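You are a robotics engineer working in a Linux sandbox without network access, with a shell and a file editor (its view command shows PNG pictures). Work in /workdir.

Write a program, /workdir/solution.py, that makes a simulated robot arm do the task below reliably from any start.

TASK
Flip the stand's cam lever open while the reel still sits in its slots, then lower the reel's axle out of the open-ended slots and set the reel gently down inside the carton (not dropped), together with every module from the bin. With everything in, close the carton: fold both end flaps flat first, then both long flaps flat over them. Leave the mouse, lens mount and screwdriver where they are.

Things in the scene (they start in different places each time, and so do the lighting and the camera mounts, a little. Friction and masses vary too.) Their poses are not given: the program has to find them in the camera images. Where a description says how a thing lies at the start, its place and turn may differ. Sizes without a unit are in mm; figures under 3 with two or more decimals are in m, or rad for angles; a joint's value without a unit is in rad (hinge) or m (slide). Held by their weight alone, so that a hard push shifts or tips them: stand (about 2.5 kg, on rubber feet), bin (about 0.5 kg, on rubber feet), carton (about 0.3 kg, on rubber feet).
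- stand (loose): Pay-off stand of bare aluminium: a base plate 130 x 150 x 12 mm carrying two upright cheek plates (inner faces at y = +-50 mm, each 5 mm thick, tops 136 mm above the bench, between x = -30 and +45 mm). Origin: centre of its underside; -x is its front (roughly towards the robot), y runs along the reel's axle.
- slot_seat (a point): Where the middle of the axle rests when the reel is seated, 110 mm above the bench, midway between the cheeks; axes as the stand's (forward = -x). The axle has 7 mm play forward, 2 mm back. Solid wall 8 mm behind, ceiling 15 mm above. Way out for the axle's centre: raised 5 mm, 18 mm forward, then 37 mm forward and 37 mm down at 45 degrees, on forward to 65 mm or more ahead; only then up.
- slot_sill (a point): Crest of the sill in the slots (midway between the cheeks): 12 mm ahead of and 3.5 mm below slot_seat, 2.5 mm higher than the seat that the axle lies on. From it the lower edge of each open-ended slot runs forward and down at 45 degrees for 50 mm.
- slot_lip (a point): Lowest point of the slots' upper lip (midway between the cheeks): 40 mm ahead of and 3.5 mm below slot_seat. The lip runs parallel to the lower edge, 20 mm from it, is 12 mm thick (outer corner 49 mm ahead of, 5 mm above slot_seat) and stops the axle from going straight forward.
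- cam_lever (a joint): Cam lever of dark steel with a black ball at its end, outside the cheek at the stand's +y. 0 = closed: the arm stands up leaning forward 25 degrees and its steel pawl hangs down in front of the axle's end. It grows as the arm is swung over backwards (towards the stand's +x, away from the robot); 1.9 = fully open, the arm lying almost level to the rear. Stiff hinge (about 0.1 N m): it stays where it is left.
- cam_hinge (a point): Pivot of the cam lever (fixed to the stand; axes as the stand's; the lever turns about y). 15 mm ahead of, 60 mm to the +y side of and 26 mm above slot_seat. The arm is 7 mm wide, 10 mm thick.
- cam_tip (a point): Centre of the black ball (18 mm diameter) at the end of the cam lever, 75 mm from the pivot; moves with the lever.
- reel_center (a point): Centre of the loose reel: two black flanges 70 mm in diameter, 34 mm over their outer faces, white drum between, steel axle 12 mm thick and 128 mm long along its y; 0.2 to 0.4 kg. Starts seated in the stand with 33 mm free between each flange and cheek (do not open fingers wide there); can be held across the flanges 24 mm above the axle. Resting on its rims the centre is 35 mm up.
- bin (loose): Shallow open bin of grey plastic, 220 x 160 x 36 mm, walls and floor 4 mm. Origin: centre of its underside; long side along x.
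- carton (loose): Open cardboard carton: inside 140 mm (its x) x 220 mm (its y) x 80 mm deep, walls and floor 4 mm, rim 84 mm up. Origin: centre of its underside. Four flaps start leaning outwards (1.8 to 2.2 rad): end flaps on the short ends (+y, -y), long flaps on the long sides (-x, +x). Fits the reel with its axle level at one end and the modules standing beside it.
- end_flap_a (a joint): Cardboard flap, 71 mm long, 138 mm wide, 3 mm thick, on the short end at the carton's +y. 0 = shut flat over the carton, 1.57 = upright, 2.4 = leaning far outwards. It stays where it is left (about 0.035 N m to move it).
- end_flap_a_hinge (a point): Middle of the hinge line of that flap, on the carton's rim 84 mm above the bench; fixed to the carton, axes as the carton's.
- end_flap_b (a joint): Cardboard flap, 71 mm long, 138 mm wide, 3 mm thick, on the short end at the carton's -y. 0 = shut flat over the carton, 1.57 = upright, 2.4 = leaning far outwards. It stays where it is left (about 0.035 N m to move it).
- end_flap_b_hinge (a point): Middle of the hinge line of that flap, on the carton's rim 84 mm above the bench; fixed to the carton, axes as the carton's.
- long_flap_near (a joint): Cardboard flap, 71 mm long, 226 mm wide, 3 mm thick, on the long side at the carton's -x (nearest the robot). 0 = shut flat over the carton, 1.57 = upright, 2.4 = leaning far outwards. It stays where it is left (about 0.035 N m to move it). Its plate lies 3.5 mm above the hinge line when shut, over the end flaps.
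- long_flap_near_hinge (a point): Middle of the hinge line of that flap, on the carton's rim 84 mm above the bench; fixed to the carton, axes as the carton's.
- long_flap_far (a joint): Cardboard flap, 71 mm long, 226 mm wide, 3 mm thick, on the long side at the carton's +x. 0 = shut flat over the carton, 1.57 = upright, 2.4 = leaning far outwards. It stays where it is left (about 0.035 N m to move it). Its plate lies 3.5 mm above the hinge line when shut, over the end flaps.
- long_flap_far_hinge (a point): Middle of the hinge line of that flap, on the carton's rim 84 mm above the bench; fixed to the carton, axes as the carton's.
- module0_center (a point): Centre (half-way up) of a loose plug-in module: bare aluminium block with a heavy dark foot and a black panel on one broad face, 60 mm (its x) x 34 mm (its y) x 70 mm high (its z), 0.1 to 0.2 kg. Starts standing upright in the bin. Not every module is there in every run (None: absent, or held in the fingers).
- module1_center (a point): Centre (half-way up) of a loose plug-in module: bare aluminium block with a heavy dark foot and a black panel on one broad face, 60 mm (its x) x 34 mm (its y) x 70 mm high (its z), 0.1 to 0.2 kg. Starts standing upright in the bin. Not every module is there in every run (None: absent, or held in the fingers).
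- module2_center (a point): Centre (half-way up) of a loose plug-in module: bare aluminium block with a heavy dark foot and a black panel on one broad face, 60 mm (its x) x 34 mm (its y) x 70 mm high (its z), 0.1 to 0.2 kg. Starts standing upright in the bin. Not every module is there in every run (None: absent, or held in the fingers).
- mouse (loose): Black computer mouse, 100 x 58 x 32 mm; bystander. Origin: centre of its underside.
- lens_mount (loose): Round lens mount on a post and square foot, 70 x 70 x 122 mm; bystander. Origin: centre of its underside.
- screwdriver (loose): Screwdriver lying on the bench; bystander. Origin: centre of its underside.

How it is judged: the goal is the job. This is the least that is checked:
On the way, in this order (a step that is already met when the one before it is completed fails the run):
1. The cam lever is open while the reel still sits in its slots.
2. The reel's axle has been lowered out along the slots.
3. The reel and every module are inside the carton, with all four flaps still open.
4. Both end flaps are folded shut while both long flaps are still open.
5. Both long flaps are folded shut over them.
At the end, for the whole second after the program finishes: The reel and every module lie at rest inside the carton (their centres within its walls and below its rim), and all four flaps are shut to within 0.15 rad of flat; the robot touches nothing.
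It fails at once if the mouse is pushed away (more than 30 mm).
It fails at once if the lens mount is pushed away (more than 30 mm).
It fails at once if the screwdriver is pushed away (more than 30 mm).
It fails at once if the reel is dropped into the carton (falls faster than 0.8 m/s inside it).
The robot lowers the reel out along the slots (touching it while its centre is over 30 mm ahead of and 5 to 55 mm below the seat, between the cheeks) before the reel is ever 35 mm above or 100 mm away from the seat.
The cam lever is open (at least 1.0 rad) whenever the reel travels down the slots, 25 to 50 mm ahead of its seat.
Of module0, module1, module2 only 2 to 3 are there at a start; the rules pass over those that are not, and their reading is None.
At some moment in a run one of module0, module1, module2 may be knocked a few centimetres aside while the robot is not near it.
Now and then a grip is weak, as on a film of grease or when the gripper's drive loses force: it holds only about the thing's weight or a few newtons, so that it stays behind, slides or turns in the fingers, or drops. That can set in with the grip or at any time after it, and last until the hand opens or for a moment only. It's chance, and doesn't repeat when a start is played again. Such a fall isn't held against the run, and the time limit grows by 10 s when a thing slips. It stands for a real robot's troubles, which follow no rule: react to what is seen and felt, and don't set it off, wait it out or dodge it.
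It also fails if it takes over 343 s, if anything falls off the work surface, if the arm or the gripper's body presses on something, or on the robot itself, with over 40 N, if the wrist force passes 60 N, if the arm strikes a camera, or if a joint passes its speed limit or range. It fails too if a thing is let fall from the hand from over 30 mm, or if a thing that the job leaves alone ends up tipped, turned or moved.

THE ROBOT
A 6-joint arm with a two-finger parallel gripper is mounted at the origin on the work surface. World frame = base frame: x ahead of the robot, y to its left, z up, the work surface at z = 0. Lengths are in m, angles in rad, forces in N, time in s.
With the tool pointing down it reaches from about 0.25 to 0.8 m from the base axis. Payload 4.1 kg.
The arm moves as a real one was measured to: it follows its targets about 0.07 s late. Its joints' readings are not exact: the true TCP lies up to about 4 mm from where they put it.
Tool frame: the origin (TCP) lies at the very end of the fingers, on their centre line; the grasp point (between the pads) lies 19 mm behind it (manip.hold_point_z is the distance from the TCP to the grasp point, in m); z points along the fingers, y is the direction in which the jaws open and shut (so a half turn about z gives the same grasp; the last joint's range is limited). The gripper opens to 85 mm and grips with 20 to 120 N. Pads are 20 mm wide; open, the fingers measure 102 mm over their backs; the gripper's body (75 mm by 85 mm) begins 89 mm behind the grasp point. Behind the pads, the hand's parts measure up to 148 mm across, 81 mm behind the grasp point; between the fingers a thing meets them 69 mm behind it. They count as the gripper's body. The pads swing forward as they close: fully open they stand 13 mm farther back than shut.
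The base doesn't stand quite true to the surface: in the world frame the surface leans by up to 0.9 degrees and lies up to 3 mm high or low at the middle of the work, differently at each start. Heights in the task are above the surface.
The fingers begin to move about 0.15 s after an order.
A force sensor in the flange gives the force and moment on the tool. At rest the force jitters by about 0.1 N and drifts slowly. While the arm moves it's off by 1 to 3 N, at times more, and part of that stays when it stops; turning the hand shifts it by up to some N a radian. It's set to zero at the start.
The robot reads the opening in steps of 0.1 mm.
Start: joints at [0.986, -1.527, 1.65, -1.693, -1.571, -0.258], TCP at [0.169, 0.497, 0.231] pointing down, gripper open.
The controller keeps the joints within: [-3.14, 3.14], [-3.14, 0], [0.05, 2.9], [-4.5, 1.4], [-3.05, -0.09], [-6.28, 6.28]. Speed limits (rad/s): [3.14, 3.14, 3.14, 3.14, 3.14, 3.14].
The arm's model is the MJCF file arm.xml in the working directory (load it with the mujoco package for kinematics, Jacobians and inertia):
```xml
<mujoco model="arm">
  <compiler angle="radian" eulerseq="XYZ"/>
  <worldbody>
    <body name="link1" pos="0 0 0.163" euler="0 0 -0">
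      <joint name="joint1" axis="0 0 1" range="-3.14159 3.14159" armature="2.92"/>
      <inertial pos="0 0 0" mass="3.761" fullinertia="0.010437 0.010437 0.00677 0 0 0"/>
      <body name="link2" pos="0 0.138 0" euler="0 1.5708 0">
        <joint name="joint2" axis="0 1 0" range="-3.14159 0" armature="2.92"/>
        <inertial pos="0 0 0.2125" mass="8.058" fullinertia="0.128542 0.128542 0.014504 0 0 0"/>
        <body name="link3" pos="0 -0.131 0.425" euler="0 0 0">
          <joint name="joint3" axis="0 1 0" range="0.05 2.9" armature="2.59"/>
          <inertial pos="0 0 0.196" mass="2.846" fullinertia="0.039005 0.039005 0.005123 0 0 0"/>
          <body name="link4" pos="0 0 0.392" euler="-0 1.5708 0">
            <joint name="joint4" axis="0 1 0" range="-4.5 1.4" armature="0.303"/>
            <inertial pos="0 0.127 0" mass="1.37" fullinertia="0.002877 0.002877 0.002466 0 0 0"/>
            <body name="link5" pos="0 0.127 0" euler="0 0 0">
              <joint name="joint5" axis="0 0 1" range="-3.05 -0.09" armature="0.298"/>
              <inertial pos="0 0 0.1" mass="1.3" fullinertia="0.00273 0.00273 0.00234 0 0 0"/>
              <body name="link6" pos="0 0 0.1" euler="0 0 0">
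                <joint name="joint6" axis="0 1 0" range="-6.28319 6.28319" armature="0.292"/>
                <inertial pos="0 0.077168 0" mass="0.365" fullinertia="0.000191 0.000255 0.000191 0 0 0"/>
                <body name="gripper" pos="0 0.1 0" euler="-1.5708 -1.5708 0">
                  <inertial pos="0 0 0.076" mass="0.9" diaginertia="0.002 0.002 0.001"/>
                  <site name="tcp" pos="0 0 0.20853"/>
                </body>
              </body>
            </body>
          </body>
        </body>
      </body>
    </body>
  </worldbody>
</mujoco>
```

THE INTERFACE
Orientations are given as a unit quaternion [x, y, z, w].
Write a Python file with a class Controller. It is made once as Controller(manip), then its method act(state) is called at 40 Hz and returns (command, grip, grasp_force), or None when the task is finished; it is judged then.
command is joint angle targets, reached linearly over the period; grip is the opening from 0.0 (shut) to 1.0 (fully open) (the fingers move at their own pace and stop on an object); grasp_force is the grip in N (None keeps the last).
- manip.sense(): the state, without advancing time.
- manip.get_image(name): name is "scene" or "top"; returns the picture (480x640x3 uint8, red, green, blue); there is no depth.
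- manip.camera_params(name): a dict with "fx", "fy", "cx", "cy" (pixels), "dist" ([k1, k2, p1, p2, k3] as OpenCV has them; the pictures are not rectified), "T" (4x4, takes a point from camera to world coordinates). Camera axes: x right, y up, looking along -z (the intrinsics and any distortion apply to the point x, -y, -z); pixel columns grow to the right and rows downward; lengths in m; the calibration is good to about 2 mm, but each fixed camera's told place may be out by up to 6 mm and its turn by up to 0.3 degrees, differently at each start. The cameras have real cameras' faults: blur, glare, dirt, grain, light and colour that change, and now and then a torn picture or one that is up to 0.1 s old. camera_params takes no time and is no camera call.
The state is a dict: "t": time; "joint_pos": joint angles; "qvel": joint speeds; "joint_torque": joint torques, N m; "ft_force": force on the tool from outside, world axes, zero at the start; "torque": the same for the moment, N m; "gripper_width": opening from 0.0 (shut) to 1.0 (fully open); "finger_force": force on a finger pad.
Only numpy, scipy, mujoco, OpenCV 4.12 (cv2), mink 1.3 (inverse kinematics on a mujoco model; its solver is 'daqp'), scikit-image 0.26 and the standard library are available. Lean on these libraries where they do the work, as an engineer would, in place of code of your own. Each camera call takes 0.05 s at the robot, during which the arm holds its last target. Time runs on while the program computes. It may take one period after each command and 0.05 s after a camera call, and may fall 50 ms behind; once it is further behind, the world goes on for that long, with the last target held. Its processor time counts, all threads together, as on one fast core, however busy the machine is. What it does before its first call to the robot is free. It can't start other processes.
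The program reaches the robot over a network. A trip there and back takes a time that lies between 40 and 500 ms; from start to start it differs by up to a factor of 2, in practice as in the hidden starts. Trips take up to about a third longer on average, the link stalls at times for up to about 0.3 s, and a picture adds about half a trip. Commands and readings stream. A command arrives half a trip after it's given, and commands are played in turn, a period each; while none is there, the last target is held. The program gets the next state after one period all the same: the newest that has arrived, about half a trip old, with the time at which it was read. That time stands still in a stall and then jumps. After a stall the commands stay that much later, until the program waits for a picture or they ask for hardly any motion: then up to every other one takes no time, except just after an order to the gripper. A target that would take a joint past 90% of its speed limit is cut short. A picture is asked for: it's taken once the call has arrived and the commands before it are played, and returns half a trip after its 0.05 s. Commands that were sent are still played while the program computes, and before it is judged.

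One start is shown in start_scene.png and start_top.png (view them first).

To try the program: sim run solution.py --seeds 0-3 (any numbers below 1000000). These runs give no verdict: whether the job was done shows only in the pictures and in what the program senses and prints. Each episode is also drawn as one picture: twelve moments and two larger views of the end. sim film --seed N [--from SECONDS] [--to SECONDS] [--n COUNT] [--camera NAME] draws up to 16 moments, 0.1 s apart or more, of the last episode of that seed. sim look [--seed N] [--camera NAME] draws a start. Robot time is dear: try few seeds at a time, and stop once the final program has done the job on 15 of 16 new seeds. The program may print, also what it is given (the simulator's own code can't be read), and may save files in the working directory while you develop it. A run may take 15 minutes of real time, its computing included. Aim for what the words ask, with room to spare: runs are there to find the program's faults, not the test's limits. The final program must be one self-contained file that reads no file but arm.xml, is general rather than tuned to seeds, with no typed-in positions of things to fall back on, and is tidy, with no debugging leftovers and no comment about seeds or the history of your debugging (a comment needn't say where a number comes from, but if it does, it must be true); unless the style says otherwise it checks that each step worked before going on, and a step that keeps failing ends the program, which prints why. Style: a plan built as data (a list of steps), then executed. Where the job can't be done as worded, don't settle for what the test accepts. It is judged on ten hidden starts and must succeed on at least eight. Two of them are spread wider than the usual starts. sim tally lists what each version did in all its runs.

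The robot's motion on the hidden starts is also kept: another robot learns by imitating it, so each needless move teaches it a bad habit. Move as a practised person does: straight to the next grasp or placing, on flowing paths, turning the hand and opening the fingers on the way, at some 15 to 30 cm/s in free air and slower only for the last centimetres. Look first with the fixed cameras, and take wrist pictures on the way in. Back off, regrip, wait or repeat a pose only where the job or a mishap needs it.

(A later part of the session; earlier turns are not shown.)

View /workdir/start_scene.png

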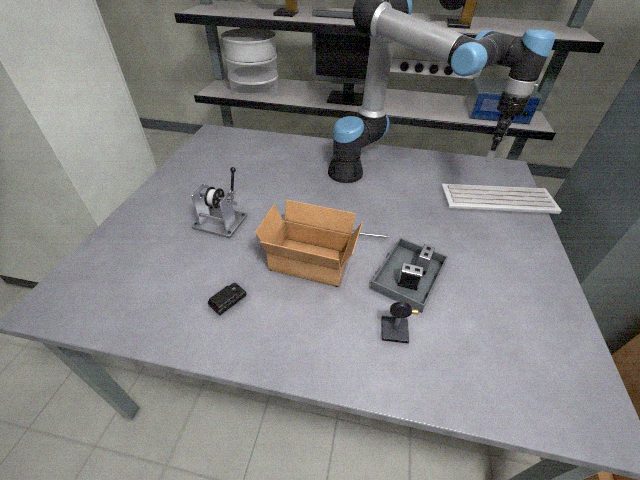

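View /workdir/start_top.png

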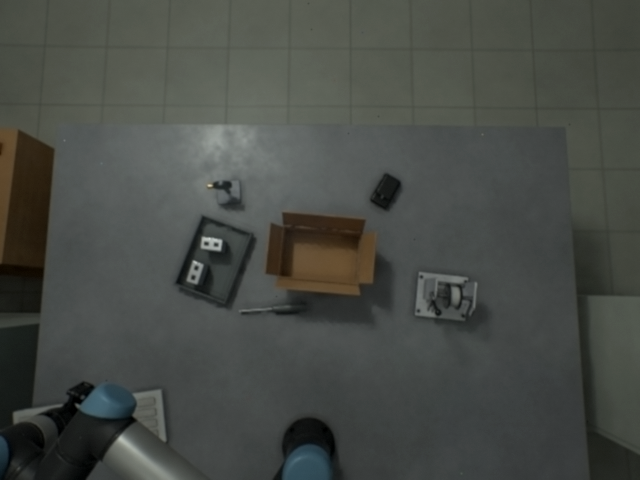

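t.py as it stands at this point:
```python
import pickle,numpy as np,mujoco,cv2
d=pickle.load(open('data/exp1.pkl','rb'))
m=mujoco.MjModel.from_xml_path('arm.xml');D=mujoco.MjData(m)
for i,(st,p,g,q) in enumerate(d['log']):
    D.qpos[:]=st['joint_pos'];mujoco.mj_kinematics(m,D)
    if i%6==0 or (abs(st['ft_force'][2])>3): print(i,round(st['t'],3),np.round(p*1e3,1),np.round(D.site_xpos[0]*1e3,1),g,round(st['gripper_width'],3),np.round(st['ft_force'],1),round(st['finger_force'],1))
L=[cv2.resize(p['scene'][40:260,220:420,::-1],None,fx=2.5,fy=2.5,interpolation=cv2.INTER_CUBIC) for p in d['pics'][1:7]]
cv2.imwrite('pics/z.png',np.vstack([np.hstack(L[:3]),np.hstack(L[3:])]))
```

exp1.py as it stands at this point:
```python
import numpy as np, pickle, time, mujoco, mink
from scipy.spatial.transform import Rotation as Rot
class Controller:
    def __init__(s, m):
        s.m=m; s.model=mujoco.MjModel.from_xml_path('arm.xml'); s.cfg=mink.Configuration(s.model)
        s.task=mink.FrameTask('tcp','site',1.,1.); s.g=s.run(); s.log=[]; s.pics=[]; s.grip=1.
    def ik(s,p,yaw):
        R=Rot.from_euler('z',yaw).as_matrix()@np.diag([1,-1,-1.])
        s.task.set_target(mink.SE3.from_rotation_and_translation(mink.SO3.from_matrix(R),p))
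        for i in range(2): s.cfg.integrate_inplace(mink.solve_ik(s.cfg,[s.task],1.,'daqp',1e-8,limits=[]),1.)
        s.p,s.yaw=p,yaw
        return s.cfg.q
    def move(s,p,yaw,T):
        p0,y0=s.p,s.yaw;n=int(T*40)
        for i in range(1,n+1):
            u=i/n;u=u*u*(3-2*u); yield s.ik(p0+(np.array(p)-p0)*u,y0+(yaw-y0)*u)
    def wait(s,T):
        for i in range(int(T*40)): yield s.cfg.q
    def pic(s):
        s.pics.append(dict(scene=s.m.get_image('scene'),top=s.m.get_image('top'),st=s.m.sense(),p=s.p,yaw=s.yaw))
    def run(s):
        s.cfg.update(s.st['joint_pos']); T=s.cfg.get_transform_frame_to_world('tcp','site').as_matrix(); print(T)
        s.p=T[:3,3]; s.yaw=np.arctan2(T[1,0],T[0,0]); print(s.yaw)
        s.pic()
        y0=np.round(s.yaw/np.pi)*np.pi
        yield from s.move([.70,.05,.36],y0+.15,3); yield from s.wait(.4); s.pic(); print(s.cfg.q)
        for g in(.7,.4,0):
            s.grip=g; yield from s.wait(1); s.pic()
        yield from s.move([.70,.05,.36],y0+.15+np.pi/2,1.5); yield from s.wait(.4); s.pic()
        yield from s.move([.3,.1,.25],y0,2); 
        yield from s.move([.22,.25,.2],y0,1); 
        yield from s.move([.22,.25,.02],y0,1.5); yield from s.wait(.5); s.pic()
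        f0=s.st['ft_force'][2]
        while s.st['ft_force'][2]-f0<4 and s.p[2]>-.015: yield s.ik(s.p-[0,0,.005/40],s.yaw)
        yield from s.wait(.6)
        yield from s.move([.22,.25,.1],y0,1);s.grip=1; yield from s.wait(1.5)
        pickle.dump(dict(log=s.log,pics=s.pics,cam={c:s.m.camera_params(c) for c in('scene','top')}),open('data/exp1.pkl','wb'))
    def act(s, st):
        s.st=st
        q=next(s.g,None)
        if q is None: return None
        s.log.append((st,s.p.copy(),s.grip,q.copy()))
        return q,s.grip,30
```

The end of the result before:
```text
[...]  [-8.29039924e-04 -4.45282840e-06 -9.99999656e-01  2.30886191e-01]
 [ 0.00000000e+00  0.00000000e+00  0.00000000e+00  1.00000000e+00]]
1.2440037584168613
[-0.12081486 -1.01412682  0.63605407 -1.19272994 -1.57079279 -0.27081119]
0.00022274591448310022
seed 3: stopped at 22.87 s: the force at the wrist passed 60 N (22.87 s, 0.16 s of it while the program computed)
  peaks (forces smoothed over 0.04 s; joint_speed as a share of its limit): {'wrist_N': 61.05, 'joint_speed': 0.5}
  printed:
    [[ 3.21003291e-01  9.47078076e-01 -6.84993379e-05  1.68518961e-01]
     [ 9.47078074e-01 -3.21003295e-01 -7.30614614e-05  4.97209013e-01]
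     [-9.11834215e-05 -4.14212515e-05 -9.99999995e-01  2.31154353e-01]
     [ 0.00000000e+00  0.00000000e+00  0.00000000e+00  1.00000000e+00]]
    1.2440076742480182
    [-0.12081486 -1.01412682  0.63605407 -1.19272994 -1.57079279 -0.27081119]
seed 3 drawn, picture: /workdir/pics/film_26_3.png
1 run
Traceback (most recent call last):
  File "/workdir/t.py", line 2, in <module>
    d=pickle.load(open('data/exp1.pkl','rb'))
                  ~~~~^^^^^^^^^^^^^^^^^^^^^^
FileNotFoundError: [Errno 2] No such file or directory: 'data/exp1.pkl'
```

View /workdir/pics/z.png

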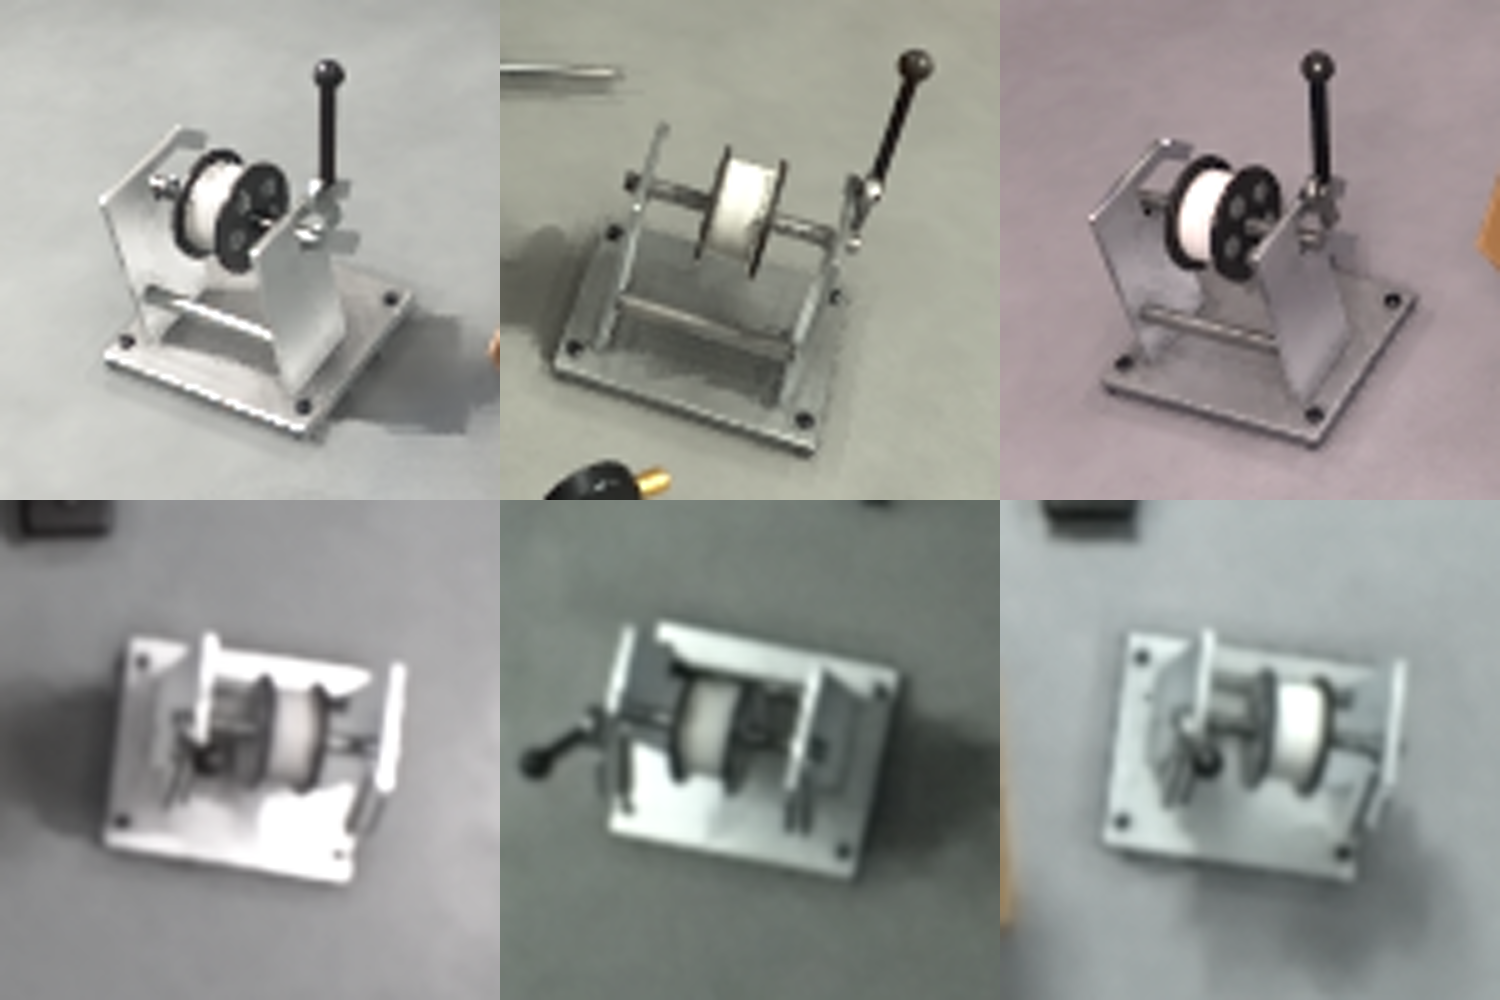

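```bash
cd /workdir; python - <<'E'
s=open('exp1.py').read()
s=s.replace("yield from s.move([.22,.25,.02],y0,1.5)","yield from s.move([.22,.25,.008],y0,1.5)")
s=s.replace("f0=s.st['ft_force'][2]","f0=s.st['ft_force'][2]; s.dump()").replace(".005/40",".002/40").replace("-f0<4","-f0<3")
s=s.replace("        yield from s.wait(.6)\n","        yield from s.move(s.p+[0,0,.002],y0,.5); s.dump()\n")
s=s.replace("        pickle.dump(","        s.dump()\n    def dump(s):\n        pickle.dump(")
open('exp1.py','w').write(s)
E
sim run exp1.py --seeds 3 | head -2; python t.py
```

```text
seed 3: ran (28.66 s)
  peaks (forces smoothed over 0.04 s; joint_speed as a share of its limit): {'wrist_N': 21.95, 'joint_speed': 0.5}
0 0.0 [168.6 497.1 231.2] [168.5 497.2 231.2] 1.0 1.0 [0. 0. 0.] 0.0
6 0.625 [173.7 492.8 232.4] [168.5 497.2 231.2] 1.0 1.0 [-0.1  0.2 -0.1] 0.0
12 0.767 [185.9 482.6 235.4] [169.8 496.1 231.4] 1.0 1.0 [-0.5  0.1 -0.9] 0.0
18 0.925 [204.3 467.1 239.8] [177.5 489.6 233.3] 1.0 1.0 [-0.6  0.4 -0.7] 0.0
24 1.058 [228.1 447.1 245.6] [190.1 479.  236.4] 1.0 1.0 [-0.3  0.8 -1.7] 0.0
30 1.225 [256.6 423.1 252.5] [212.6 460.1 241.8] 1.0 1.0 [-0.7 -0.2 -0.5] 0.0
36 1.375 [288.9 395.9 260.3] [238.3 438.6 248.1] 1.0 1.0 [-0.5 -0.2  0.6] 0.0
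42 1.517 [324.3 366.1 268.9] [266.5 414.8 254.9] 1.0 1.0 [-1.1 -0.8 -1.4] 0.0
48 1.667 [362.  334.4 278.1] [299.9 386.8 263. ] 1.0 1.0 [-1.  -0.1 -0.1] 0.0
54 1.817 [401.1 301.5 287.5] [336.1 356.3 271.8] 1.0 1.0 [ 0.1 -0.4 -0.7] 0.0
60 1.975 [440.9 268.  297.2] [376.5 322.4 281.6] 1.0 1.0 [ 0.4 -1.3  0.2] 0.0
66 2.108 [480.6 234.7 306.8] [411.5 292.9 290.1] 1.0 1.0 [-1.4  0.1  0.4] 0.0
72 2.267 [519.3 202.1 316.2] [453.5 257.6 300.3] 1.0 1.0 [ 1.6 -0.5 -0.3] 0.0
78 2.417 [556.3 170.9 325.2] [492.9 224.4 309.9] 1.0 1.0 [-0.3 -1.8  1.8] 0.0
84 2.575 [590.7 141.9 333.5] [533.3 190.4 319.6] 1.0 1.0 [-0.1 -1.2 -1.1] 0.0
90 2.725 [621.9 115.7 341.1] [569.4 160.  328.4] 1.0 1.0 [ 1.3 -0.7 -0.5] 0.0
96 2.867 [648.9  93.  347.6] [600.9 133.4 336. ] 1.0 1.0 [ 1.  -1.6 -1. ] 0.0
102 3.017 [671.   74.4 353. ] [630.9 108.2 343.2] 1.0 1.0 [ 0.1 -2.  -0.8] 0.0
108 3.158 [687.4  60.6 357. ] [655.1  87.8 349.1] 1.0 1.0 [-0.3 -1.  -1.1] 0.0
114 3.325 [697.3  52.3 359.3] [677.8  68.7 354.5] 1.0 1.0 [ 0.6 -1.9 -0.1] 0.0
120 3.467 [700.  50. 360.] [691.2  57.3 357.7] 1.0 1.0 [ 0.2 -1.4 -0.6] 0.0
126 3.617 [700.  50. 360.] [698.9  50.9 359.6] 1.0 1.0 [ 0.5 -1.5 -0.8] 0.0
132 3.767 [700.  50. 360.] [700.1  49.9 359.9] 1.0 1.0 [ 0.2 -1.4 -0.7] 0.0
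138 4.475 [700.  50. 360.] [700.  50. 360.] 0.7 1.0 [-0.1 -1.1 -0.5] 0.0
144 4.625 [700.  50. 360.] [700.  50. 360.] 0.7 1.0 [-0.4 -1.2 -0.6] 0.0
150 4.775 [700.  50. 360.] [700.  50. 360.] 0.7 0.959 [-0.3 -1.3 -1.1] 0.0
156 4.933 [700.  50. 360.] [700.  50. 360.] 0.7 0.705 [-0.3 -1.3 -0.8] 0.0
162 5.083 [700.  50. 360.] [700.  50. 360.] 0.7 0.7 [-0.3 -1.6 -0.7] 0.0
168 5.225 [700.  50. 360.] [700.  50. 360.] 0.7 0.7 [-0.4 -1.2 -0.6] 0.0
174 5.375 [700.  50. 360.] [700.  50. 360.] 0.7 0.7 [-0.5 -1.5 -1. ] 0.0
180 6.067 [700.  50. 360.] [700.  50. 360.] 0.4 0.7 [-0.7 -1.2 -0.8] 0.0
186 6.217 [700.  50. 360.] [700.  50. 360.] 0.4 0.7 [-0.6 -1.5 -0.4] 0.0
192 6.358 [700.  50. 360.] [700.  50. 360.] 0.4 0.558 [-0.1 -1.5 -0.8] 0.0
198 6.517 [700.  50. 360.] [700.  50. 360.] 0.4 0.401 [-0.5 -1.4 -0.4] 0.0
204 6.675 [700.  50. 360.] [700.  50. 360.] 0.4 0.399 [-0.3 -1.5 -0.6] 0.0
210 6.825 [700.  50. 360.] [700.  50. 360.] 0.4 0.399 [-0.3 -1.2 -0.9] 0.0
216 6.975 [700.  50. 360.] [700.  50. 360.] 0 0.399 [-0.3 -1.1 -0.9] 0.0
222 7.75 [700.  50. 360.] [700.  50. 360.] 0 0.399 [-0.1 -1.2 -0.7] 0.0
228 7.9 [700.  50. 360.] [700.  50. 360.] 0 0.399 [-0.4 -1.1 -0.5] 0.0
234 8.042 [700.  50. 360.] [700.  50. 360.] 0 0.17 [-0.2 -1.  -0.4] 0.0
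240 8.208 [700.  50. 360.] [700.  50. 360.] 0 0.0 [-0.4 -1.5 -0.8] 0.0
246 8.358 [700.  50. 360.] [700.  50. 360.] 0 0.0 [-0.4 -1.2 -0.7] 0.0
252 8.5 [700.  50. 360.] [700.  50. 360.] 0 0.0 [-0.4 -1.4 -0.7] 0.0
258 9.217 [700.  50. 360.] [700.  50. 360.] 0 0.0 [-0.5 -1.1 -0.8] 0.0
264 9.375 [700.  50. 360.] [700.  50. 360.] 0 0.0 [-0.2 -1.1 -0.7] 0.0
270 9.517 [700.  50. 360.] [700.  50. 360.] 0 0.0 [ 0.1 -1.5 -0.3] 0.0
276 9.667 [700.  50. 360.] [700.  50. 360.] 0 0.0 [ 0.3 -1.4  0. ] 0.0
282 9.817 [700.  50. 360.] [700.  50. 360.] 0 0.0 [ 0.8 -0.8 -0.3] 0.0
288 9.975 [700.  50. 360.] [700.  50. 360.] 0 0.0 [ 0.2 -0.8 -1.3] 0.0
294 10.117 [700.  50. 360.] [700.  50. 360.] 0 0.0 [-0.5 -0.1 -0.7] 0.0
300 10.267 [700.  50. 360.] [700.  50. 360.] 0 0.0 [ 0.4 -1.  -0.2] 0.0
306 10.417 [700.  50. 360.] [700.  50. 360.] 0 0.0 [-1.4 -0.6 -1. ] 0.0
312 10.575 [700.  50. 360.] [700.  50. 360.] 0 0.0 [-0.7  0.5 -0.9] 0.0
318 10.717 [700.  50. 360.] [700.  50. 360.] 0 0.0 [-0.2 -0.1 -1.2] 0.0
324 10.875 [700.  50. 360.] [700.  50. 360.] 0 0.0 [-0.7  0.1 -0.4] 0.0
330 11.017 [700.  50. 360.] [700.  50. 360.] 0 0.0 [-0.8  0.4 -0.2] 0.0
336 11.783 [695.5  50.6 358.8] [700.  50. 360.] 0 0.0 [-1.2  0.1 -0.3] 0.0
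342 11.933 [679.4  52.6 354.3] [699.5  50.  359.8] 0 0.0 [ 0.6  0.3 -0.2] 0.0
348 12.083 [653.5  55.8 347.2] [690.7  51.1 357.2] 0 0.0 [ 0.1  0.2 -0.2] 0.0
354 12.242 [619.8  60.  338. ] [670.8  53.6 351.8] 0 0.0 [ 0.2 -0.1  0.7] 0.0
360 12.392 [580.4  64.9 327.1] [641.8  57.2 343.9] 0 0.0 [0.3 1.3 0.1] 0.0
366 12.542 [537.3  70.3 315.3] [605.7  61.8 334.1] 0 0.0 [ 0.9 -0.3  0. ] 0.0
372 12.667 [492.5  75.9 302.9] [571.8  66.  324.8] 0 0.0 [0.5 0.5 0.4] 0.0
378 12.833 [448.   81.5 290.7] [523.2  72.1 311.5] 0 0.0 [-0.  -1.4 -0.7] 0.0
384 12.983 [405.9  86.8 279.1] [478.3  77.7 299.2] 0 0.0 [ 1.4 -0.  -0.1] 0.0
390 13.133 [368.2  91.5 268.8] [434.8  83.2 287.2] 0 0.0 [-4.4 -0.3 -0.7] 0.0
396 13.283 [336.9  95.4 260.2] [397.8  87.8 277. ] 0 0.0 [-0.2 -2.8  0.1] 0.0
402 13.417 [314.   98.2 253.9] [365.1  91.9 268. ] 0 0.0 [-0.6 -2.   0.3] 0.0
408 13.583 [301.6  99.8 250.5] [331.6  96.1 258.8] 0 0.0 [-0.8 -1.7 -2.5] 0.0
414 13.733 [298.7 102.4 249.2] [310.8  98.7 253.1] 0 0.0 [-0.4 -2.4 -0.5] 0.0
420 13.883 [289.7 119.4 243.5] [300.9  99.9 250.4] 0 0.0 [-0.3 -1.6 -0.5] 0.0
426 14.042 [274.7 147.5 234.2] [297.  105.7 248.1] 0 0.0 [-0.1 -2.1  0.2] 0.0
432 14.183 [257.  180.6 223.1] [287.  124.6 241.8] 0 0.0 [ 0.2 -2.3 -0. ] 0.0
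438 14.333 [239.9 212.8 212.4] [271.3 154.1 232. ] 0 0.0 [ 0.9 -1.6  0.2] 0.0
444 14.492 [226.5 237.8 204.1] [252.5 189.3 220.3] 0 0.0 [ 0.9 -1.  -0.6] 0.0
450 14.633 [220.1 249.7 200.1] [236.9 218.5 210.5] 0 0.0 [-0.1 -1.7 -0.4] 0.0
456 14.783 [220.  250.  196.2] [224.6 241.2 202.9] 0 0.0 [-0.1 -1.7 -0.8] 0.0
462 14.933 [220. 250. 183.] [220.  249.8 199.9] 0 0.0 [-0.3 -1.5  0.1] 0.0
468 15.083 [220.  250.  162.5] [220.1 250.1 194.1] 0 0.0 [-0.4 -2.2  0.5] 0.0
474 15.233 [220. 250. 137.] [220.1 250.1 179.3] 0 0.0 [-0.9 -2.3 -0.1] 0.0
480 15.383 [220.  250.  108.8] [220.1 250.1 157.6] 0 0.0 [ 1.  -1.1  0.2] 0.0
486 15.542 [220.  250.   80.2] [220.1 250.1 129.8] 0 0.0 [ 1.  -1.8 -0.1] 0.0
492 15.675 [220.  250.   53.6] [220.1 250.1 104.5] 0 0.0 [ 1.3 -1.2 -0.2] 0.0
498 15.817 [220.  250.   31.1] [220.1 250.   77.7] 0 0.0 [-0.6 -1.6 -0.9] 0.0
504 15.983 [220.  250.   15.2] [220.  250.   48.6] 0 0.0 [ 1.  -3.1 -0.8] 0.0
510 16.142 [220.  250.    8.2] [219.9 250.   26.4] 0 0.0 [-0.5 -1.8 -0.4] 0.0
516 16.283 [220. 250.   8.] [219.8 249.9  13.1] 0 0.0 [ 0.7 -1.9 -0. ] 0.0
522 16.433 [220. 250.   8.] [219.9 249.9   8. ] 0 0.0 [-0.4 -1.4 -0. ] 0.0
528 16.575 [220. 250.   8.] [220. 250.   8.] 0 0.0 [ 0.  -1.8 -0.2] 0.0
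534 17.3 [220.  250.    7.9] [220. 250.   8.] 0 0.0 [ 0.1 -1.7  0.1] 0.0
540 17.442 [220.  250.    7.6] [220. 250.   8.] 0 0.0 [-0.2 -1.6  0.2] 0.0
546 17.6 [220.  250.    7.3] [220.  250.    7.7] 0 0.0 [ 0.4 -1.5 -0.1] 0.0
552 17.725 [220. 250.   7.] [220.  250.    7.5] 0 0.0 [ 0.4 -1.7 -0.1] 0.0
558 17.9 [220.  250.    6.7] [220.  250.    7.1] 0 0.0 [ 0.1 -1.9 -0.1] 0.0
564 18.042 [220.  250.    6.4] [220.  250.    6.8] 0 0.0 [ 0.2 -1.8 -0.2] 0.0
570 18.2 [220.  250.    6.1] [220.  250.    6.5] 0 0.0 [ 0.4 -1.6  0.2] 0.0
576 18.35 [220.  250.    5.8] [220.  250.    6.2] 0 0.0 [ 0.4 -1.5  0.3] 0.0
582 18.492 [220.  250.    5.5] [220. 250.   6.] 0 0.0 [ 0.7 -2.2  0.1] 0.0
588 18.642 [220.  250.    5.2] [220.  250.    5.6] 0 0.0 [ 0.5 -1.9 -0.1] 0.0
594 18.8 [220.  250.    4.9] [220.  250.    5.3] 0 0.0 [ 0.3 -1.6 -0. ] 0.0
600 18.95 [220.  250.    4.6] [220. 250.   5.] 0 0.0 [ 0.2 -1.6 -0.3] 0.0
606 19.075 [220.  250.    4.3] [220.  250.    4.8] 0 0.0 [ 0.6 -1.4 -0.4] 0.0
612 19.25 [220. 250.   4.] [220.  250.    4.4] 0 0.0 [ 0.6 -1.8 -0. ] 0.0
618 19.392 [220.  250.    3.7] [220.  250.    4.2] 0 0.0 [ 0.5 -1.9 -0.1] 0.0
624 19.55 [220.  250.    3.4] [220.  250.    3.8] 0 0.0 [ 0.6 -1.8 -0.2] 0.0
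630 19.7 [220.  250.    3.1] [220.  250.    3.5] 0 0.0 [ 0.8 -1.7  0.1] 0.0
636 19.842 [220.  250.    2.8] [220.  250.    3.3] 0 0.0 [ 0.7 -1.5  0.1] 0.0
642 20.0 [220.  250.    2.5] [220.  250.    2.9] 0 0.0 [ 0.1 -1.1  0.6] 0.0
648 20.142 [220.  250.    2.2] [220.  250.    2.7] 0 0.0 [ 0.2 -1.5 -0.3] 0.0
654 20.3 [220.  250.    1.9] [220.  250.    2.3] 0 0.0 [ 0.2 -1.4  0.1] 0.0
660 20.45 [220.  250.    1.6] [220. 250.   2.] 0 0.0 [-0.2 -2.  -0.2] 0.0
666 20.592 [220.  250.    1.3] [220.  250.    1.8] 0 0.0 [ 0.6 -1.5 -0.2] 0.0
672 20.733 [220. 250.   1.] [220.  250.    1.5] 0 0.0 [-0.2 -1.6  0. ] 0.0
678 20.892 [220.  250.    0.7] [220.  250.    1.1] 0 0.0 [ 0.2 -1.7 -0. ] 0.0
684 21.05 [220.  250.    0.4] [220.  250.    0.8] 0 0.0 [ 0.4 -1.9 -0.3] 0.0
690 21.192 [2.2e+02 2.5e+02 1.0e-01] [220.  250.    0.6] 0 0.0 [ 0.4 -1.  -0.4] 0.0
696 21.35 [ 2.2e+02  2.5e+02 -2.0e-01] [2.2e+02 2.5e+02 2.0e-01] 0 0.0 [-0.1 -1.7 -0.2] 0.0
702 21.5 [220.  250.   -0.5] [ 2.2e+02  2.5e+02 -1.0e-01] 0 0.0 [ 0.2 -1.7 -0. ] 0.0
708 21.625 [220.  250.   -0.8] [220.  250.   -0.3] 0 0.0 [ 0.1 -1.6  0.2] 0.0
714 21.775 [220.  250.   -1.1] [220.  250.   -0.6] 0 0.0 [ 0.2 -1.5  0.1] 0.0
720 21.95 [220.  250.   -1.4] [220. 250.  -1.] 0 0.0 [ 0.2 -1.7  0.3] 0.0
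726 22.092 [220.  250.   -1.7] [220.  250.   -1.3] 0 0.0 [ 0.1 -1.7 -0.3] 0.0
732 22.25 [220. 250.  -2.] [220.  250.   -1.6] 0 0.0 [ 0.3 -1.3 -0.3] 0.0
738 22.392 [220.  250.   -2.3] [220.  250.   -1.8] 0 0.0 [ 0.2 -1.5 -0.1] 0.0
744 22.533 [220.  250.   -2.6] [220.  250.   -2.1] 0 0.0 [ 0.6 -1.8 -0.2] 0.0
750 22.7 [220.  250.   -2.9] [220.  250.   -2.5] 0 0.0 [ 0.1 -1.5  0.1] 0.0
756 22.842 [220.  250.   -3.2] [220.  250.   -2.7] 0 0.0 [ 0.6 -1.5 -0.2] 0.0
762 22.975 [220.  250.   -3.5] [220. 250.  -3.] 0 0.0 [ 0.5 -1.2  0.4] 0.0
768 23.142 [220.  250.   -3.8] [220.  250.   -3.4] 0 0.0 [ 0.4 -1.5  0.2] 0.0
774 23.292 [220.  250.   -4.1] [220.  250.   -3.6] 0 0.0 [ 0.4 -1.3  0.1] 0.0
780 23.45 [220.  250.   -4.4] [220. 250.  -4.] 0 0.0 [ 0.5 -1.3 -0.3] 0.0
786 23.6 [220.  250.   -4.7] [220.  250.   -4.3] 0 0.0 [ 0.6 -1.6 -0.2] 0.0
792 23.742 [220. 250.  -5.] [220.  250.   -4.5] 0 0.0 [ 0.4 -1.  -0.1] 0.0
798 23.875 [220.  250.   -5.3] [220.  250.   -4.8] 0 0.0 [ 0.2 -1.4  0.1] 0.0
804 24.05 [220.  250.   -5.6] [220.  250.   -5.2] 0 0.0 [ 0.6 -1.4  0.2] 0.0
810 24.2 [220.  250.   -5.9] [220.  250.   -5.4] 0 0.0 [-1.2 -2.1  4.6] 2.4
811 24.225 [220.  250.   -5.8] [220.1 250.   -5.4] 0 0.0 [-2.8 -2.5  6.3] 3.4
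812 24.25 [220.  250.   -5.8] [220.1 250.1  -5.5] 0 0.0 [-3.2 -2.9  8.8] 4.4
813 24.267 [220.  250.   -5.7] [220.  250.   -5.5] 0 0.0 [-3.9 -2.9 10. ] 5.1
814 24.283 [220.  250.   -5.6] [220.1 250.1  -5.5] 0 0.0 [-4.  -3.5 11.6] 5.9
815 24.308 [220.  250.   -5.5] [220.1 250.1  -5.5] 0 0.0 [-5.3 -4.  13.6] 7.0
816 24.333 [220.  250.   -5.3] [220.1 250.1  -5.5] 0 0.0 [-6.3 -4.  16.1] 8.1
817 24.35 [220.  250.   -5.2] [220.1 250.1  -5.5] 0 0.0 [-6.5 -4.3 17.6] 8.9
818 24.4 [220. 250.  -5.] [220.1 250.1  -5.6] 0 0.0 [-8.6 -5.2 21.3] 10.8
819 24.417 [220.  250.   -4.9] [220.1 250.1  -5.6] 0 0.0 [-8.4 -5.3 20.9] 10.7
820 24.442 [220.  250.   -4.8] [220.1 250.1  -5.6] 0 0.0 [-7.9 -4.8 19.6] 9.8
821 24.467 [220.  250.   -4.6] [220.1 250.1  -5.5] 0 0.0 [-6.6 -4.9 17.1] 8.3
822 24.492 [220.  250.   -4.5] [220.  250.1  -5.5] 0 0.0 [-5.5 -3.9 13. ] 6.4
823 24.517 [220.  250.   -4.3] [220.  250.1  -5.5] 0 0.0 [-3.5 -3.3  8.8] 4.4
824 24.542 [220.  250.   -4.2] [220.  250.   -5.4] 0 0.0 [-2.  -2.7  4.5] 2.4
828 24.642 [220.  250.   -3.9] [220.  250.   -5.1] 0 0.0 [ 0.3 -1.6  0.1] 0.0
834 24.792 [220.  250.    0.6] [220.  250.   -4.2] 0 0.0 [-0.2 -1.5 -0.2] 0.0
840 24.942 [220.  250.   15.4] [219.9 250.   -3.5] 0 0.0 [ 0.4 -1.4 -1.1] 0.0
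846 25.092 [220.  250.   36.4] [219.8 249.9   4.4] 0 0.0 [ 0.5 -1.5 -1.1] 0.0
852 25.242 [220.  250.   59.7] [219.9 250.   21.5] 0 0.0 [ 0.8 -0.7 -1.1] 0.0
858 25.392 [220.  250.   80.7] [220.  250.   43.7] 0 0.0 [ 0.6 -1.  -0.2] 0.0
864 25.542 [220.  250.   95.5] [220.1 250.1  66.7] 0 0.0 [ 0.8 -1.4 -0.2] 0.0
870 25.7 [220. 250. 100.] [220.1 250.1  87.1] 1 0.0 [ 0.2 -2.4 -0.1] 0.0
876 25.85 [220. 250. 100.] [220.2 250.1  98.4] 1 0.0 [ 0.8 -2.2  0.5] 0.0
882 26.0 [220. 250. 100.] [220.1 250.  100.1] 1 0.0 [ 0.4 -1.4 -0.6] 0.0
888 26.142 [220. 250. 100.] [220. 250. 100.] 1 0.216 [ 0.1 -1.7 -0.9] 0.0
894 26.292 [220. 250. 100.] [220. 250. 100.] 1 0.479 [ 0.2 -1.4 -0.5] 0.0
900 26.433 [220. 250. 100.] [220. 250. 100.] 1 0.728 [ 0.2 -1.6 -0.4] 0.0
906 26.592 [220. 250. 100.] [220. 250. 100.] 1 0.993 [ 0.6 -1.3 -0.6] 0.0
912 26.742 [220. 250. 100.] [220. 250. 100.] 1 1.0 [ 0.2 -1.3 -0.7] 0.0
918 26.883 [220. 250. 100.] [220. 250. 100.] 1 1.0 [ 0.6 -1.4 -0.6] 0.0
924 27.05 [220. 250. 100.] [220. 250. 100.] 1 1.0 [ 0.4 -1.5 -0.5] 0.0
```

View /workdir/pics/z.png

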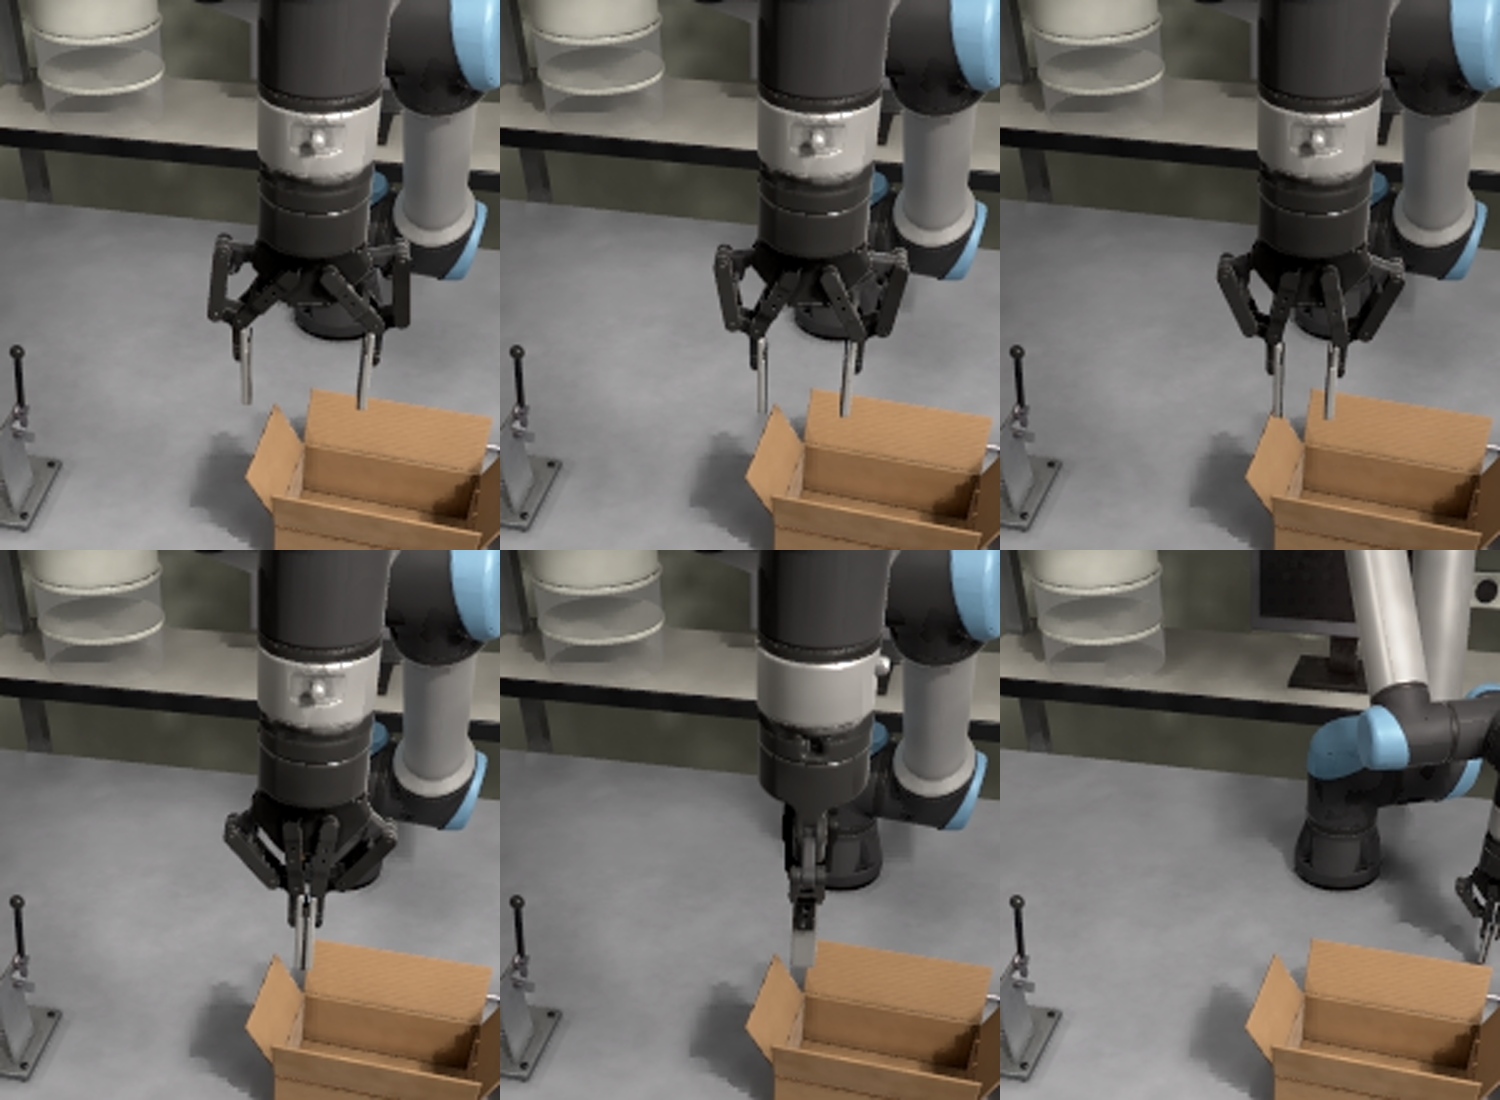

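```bash
cd /workdir; cat > t3.py <<'E'
import pickle,numpy as np,cv2
d=pickle.load(open('data/exp1.pkl','rb'))
def proj(c,P):
    T=c['T'];Q=(P-T[:3,3])@T[:3,:3]*[1,-1,-1]
    return cv2.projectPoints(Q.reshape(-1,3),np.zeros(3),np.zeros(3),np.array([[c['fx'],0,c['cx']],[0,c['fy'],c['cy']],[0,0,1]]),c['dist'])[0].reshape(P.shape[:-1]+(2,)).astype('f')
L=[]
for p in d['pics'][1:6]:
    u,v=np.meshgrid(np.arange(-90,90,.5),np.arange(240,-20,-.5))
    a=.15
    P=p['p']+(u[...,None]*[-np.sin(a),np.cos(a),0]+v[...,None]*[0,0,1])/1e3
    im=cv2.remap(p['scene'][...,::-1],proj(d['cam']['scene'],P),None,cv2.INTER_CUBIC)
    im=(255*(im/255)**.7).astype('uint8')
    for x in range(-80,81,20):
        for z in range(0,240,20): cv2.circle(im,(2*(x+90),2*(240-z)),1,(0,0,255) if x and z%100 else (0,255,0),-1)
    L.append(im)
cv2.imwrite('pics/z.png',np.hstack(L))
for i in range(24):
    d=pickle.load(open(f'data/s{i}.pkl','rb'))
    for c in('scene','top'):
        I=np.array(d['img'][c],float).mean(-1); M=np.median(I,0)
        print(i,c,[round(float(np.abs(cv2.blur(x/x.mean()*M.mean()-M,(3,3))).mean(1).max()),1) for x in I],np.round(I.mean((1,2))),end=' ')
    print()
E
python t3.py
```

View /workdir/pics/z.png

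```text
0 scene [3.9, 4.9, 3.2, 5.4] [104. 108. 105. 104.] 0 top [1.7, 1.7, 1.4, 1.6] [121. 121. 138. 139.] 
1 scene [25.1, 12.0, 6.0, 6.8] [127. 132. 137. 131.] 1 top [0.1, 0.1, 0.1, 0.1] [111. 111. 111. 111.] 
2 scene [5.2, 4.9, 3.2, 3.2] [108. 128. 119. 119.] 2 top [1.9, 5.9, 1.9, 3.8] [82. 97. 83. 81.] 
3 scene [3.4, 3.4, 5.4, 5.0] [130. 128. 129. 131.] 3 top [0.9, 0.7, 0.6, 0.8] [106. 100. 105. 100.] 
4 scene [5.6, 4.1, 5.5, 12.1] [ 99. 104. 106. 106.] 4 top [5.7, 5.5, 6.2, 6.4] [94. 94. 98. 95.] 
5 scene [5.8, 4.8, 4.5, 4.6] [108. 105. 105. 104.] 5 top [0.1, 0.2, 0.3, 0.1] [126. 126. 125. 126.] 
6 scene [0.9, 2.1, 1.0, 1.3] [73. 88. 73. 73.] 6 top [1.1, 1.0, 0.8, 0.6] [107. 103. 103. 103.] 
7 scene [2.0, 2.0, 2.1, 2.4] [123. 123. 123. 116.] 7 top [2.3, 9.4, 2.2, 8.1] [100. 114. 100.  88.] 
8 scene [0.8, 0.8, 1.5, 0.8] [144. 148. 150. 144.] 8 top [3.8, 1.9, 2.2, 9.7] [66. 70. 70. 70.] 
9 scene [1.1, 1.4, 0.7, 1.0] [126. 129. 128. 127.] 9 top [3.0, 2.3, 4.7, 3.8] [165. 165. 181. 163.] 
10 scene [0.1, 0.1, 0.1, 1.7] [83. 83. 83. 94.] 10 top [9.6, 20.7, 20.9, 9.4] [176. 176. 177. 178.] 
11 scene [0.6, 0.6, 1.4, 0.6] [105. 105. 113. 105.] 11 top [0.5, 0.5, 0.6, 0.6] [119. 115. 119. 114.] 
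12 scene [1.7, 2.1, 1.7, 2.2] [139. 128. 131. 139.] 12 top [0.4, 0.4, 1.3, 0.5] [117. 117. 110. 117.] 
13 scene [0.8, 2.6, 0.7, 1.6] [131. 135. 131. 129.] 13 top [1.5, 2.1, 1.3, 2.1] [82. 91. 82. 82.] 
14 scene [1.2, 0.8, 1.2, 2.3] [87. 81. 84. 81.] 14 top [0.6, 0.4, 0.3, 2.2] [106. 104. 104.  91.] 
15 scene [24.7, 27.1, 28.3, 23.7] [128. 119. 118. 128.] 15 top [19.3, 25.0, 25.8, 16.1] [103. 103. 121. 102.] 
16 scene [1.1, 0.5, 0.8, 1.2] [100.  99.  98. 100.] 16 top [1.2, 2.0, 1.2, 2.5] [109. 105. 109. 122.] 
17 scene [2.9, 4.0, 3.3, 2.9] [126. 134. 120. 133.] 17 top [4.8, 4.1, 5.0, 5.6] [111. 113. 106. 102.] 
18 scene [6.1, 12.2, 12.4, 6.2] [89. 82. 86. 84.] 18 top [0.4, 1.8, 4.9, 0.5] [172. 168. 183. 172.] 
19 scene [1.4, 2.4, 1.5, 2.5] [137. 140. 135. 129.] 19 top [0.2, 0.2, 0.2, 0.9] [90. 90. 90. 95.] 
20 scene [0.4, 0.2, 0.2, 0.2] [58. 59. 59. 59.] 20 top [45.3, 16.8, 33.9, 22.7] [110. 107. 107. 107.] 
21 scene [0.1, 0.1, 0.1, 0.1] [69. 69. 70. 69.] 21 top [1.3, 1.3, 2.2, 2.2] [ 95.  96. 104.  85.] 
22 scene [1.5, 1.3, 1.4, 1.3] [130. 138. 130. 138.] 22 top [23.4, 19.5, 18.6, 22.2] [103. 103. 107. 107.] 
23 scene [2.7, 1.8, 1.5, 2.7] [83. 84. 88. 97.] 23 top [0.2, 0.2, 0.2, 0.8] [89. 89. 89. 97.]
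```

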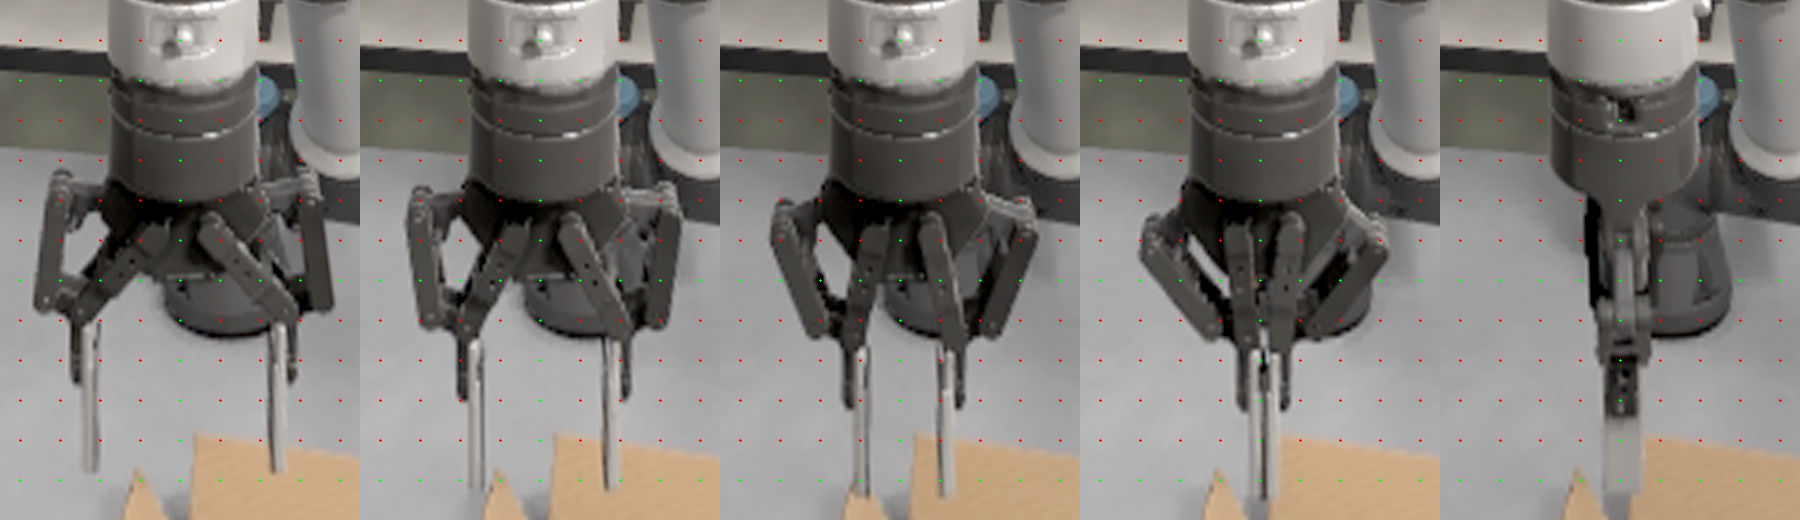

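```bash
cd /workdir; cat > t4.py <<'E'
import pickle,numpy as np,cv2
R=[]
for i,c in((1,'scene'),(15,'scene'),(20,'top'),(10,'top')):
    d=pickle.load(open(f'data/s{i}.pkl','rb'))
    R.append(np.hstack([x[100:400,100:540,::-1] for x in d['img'][c]]))
cv2.imwrite('pics/z.png',np.vstack(R))
E
python t4.py
```

View /workdir/pics/z.png

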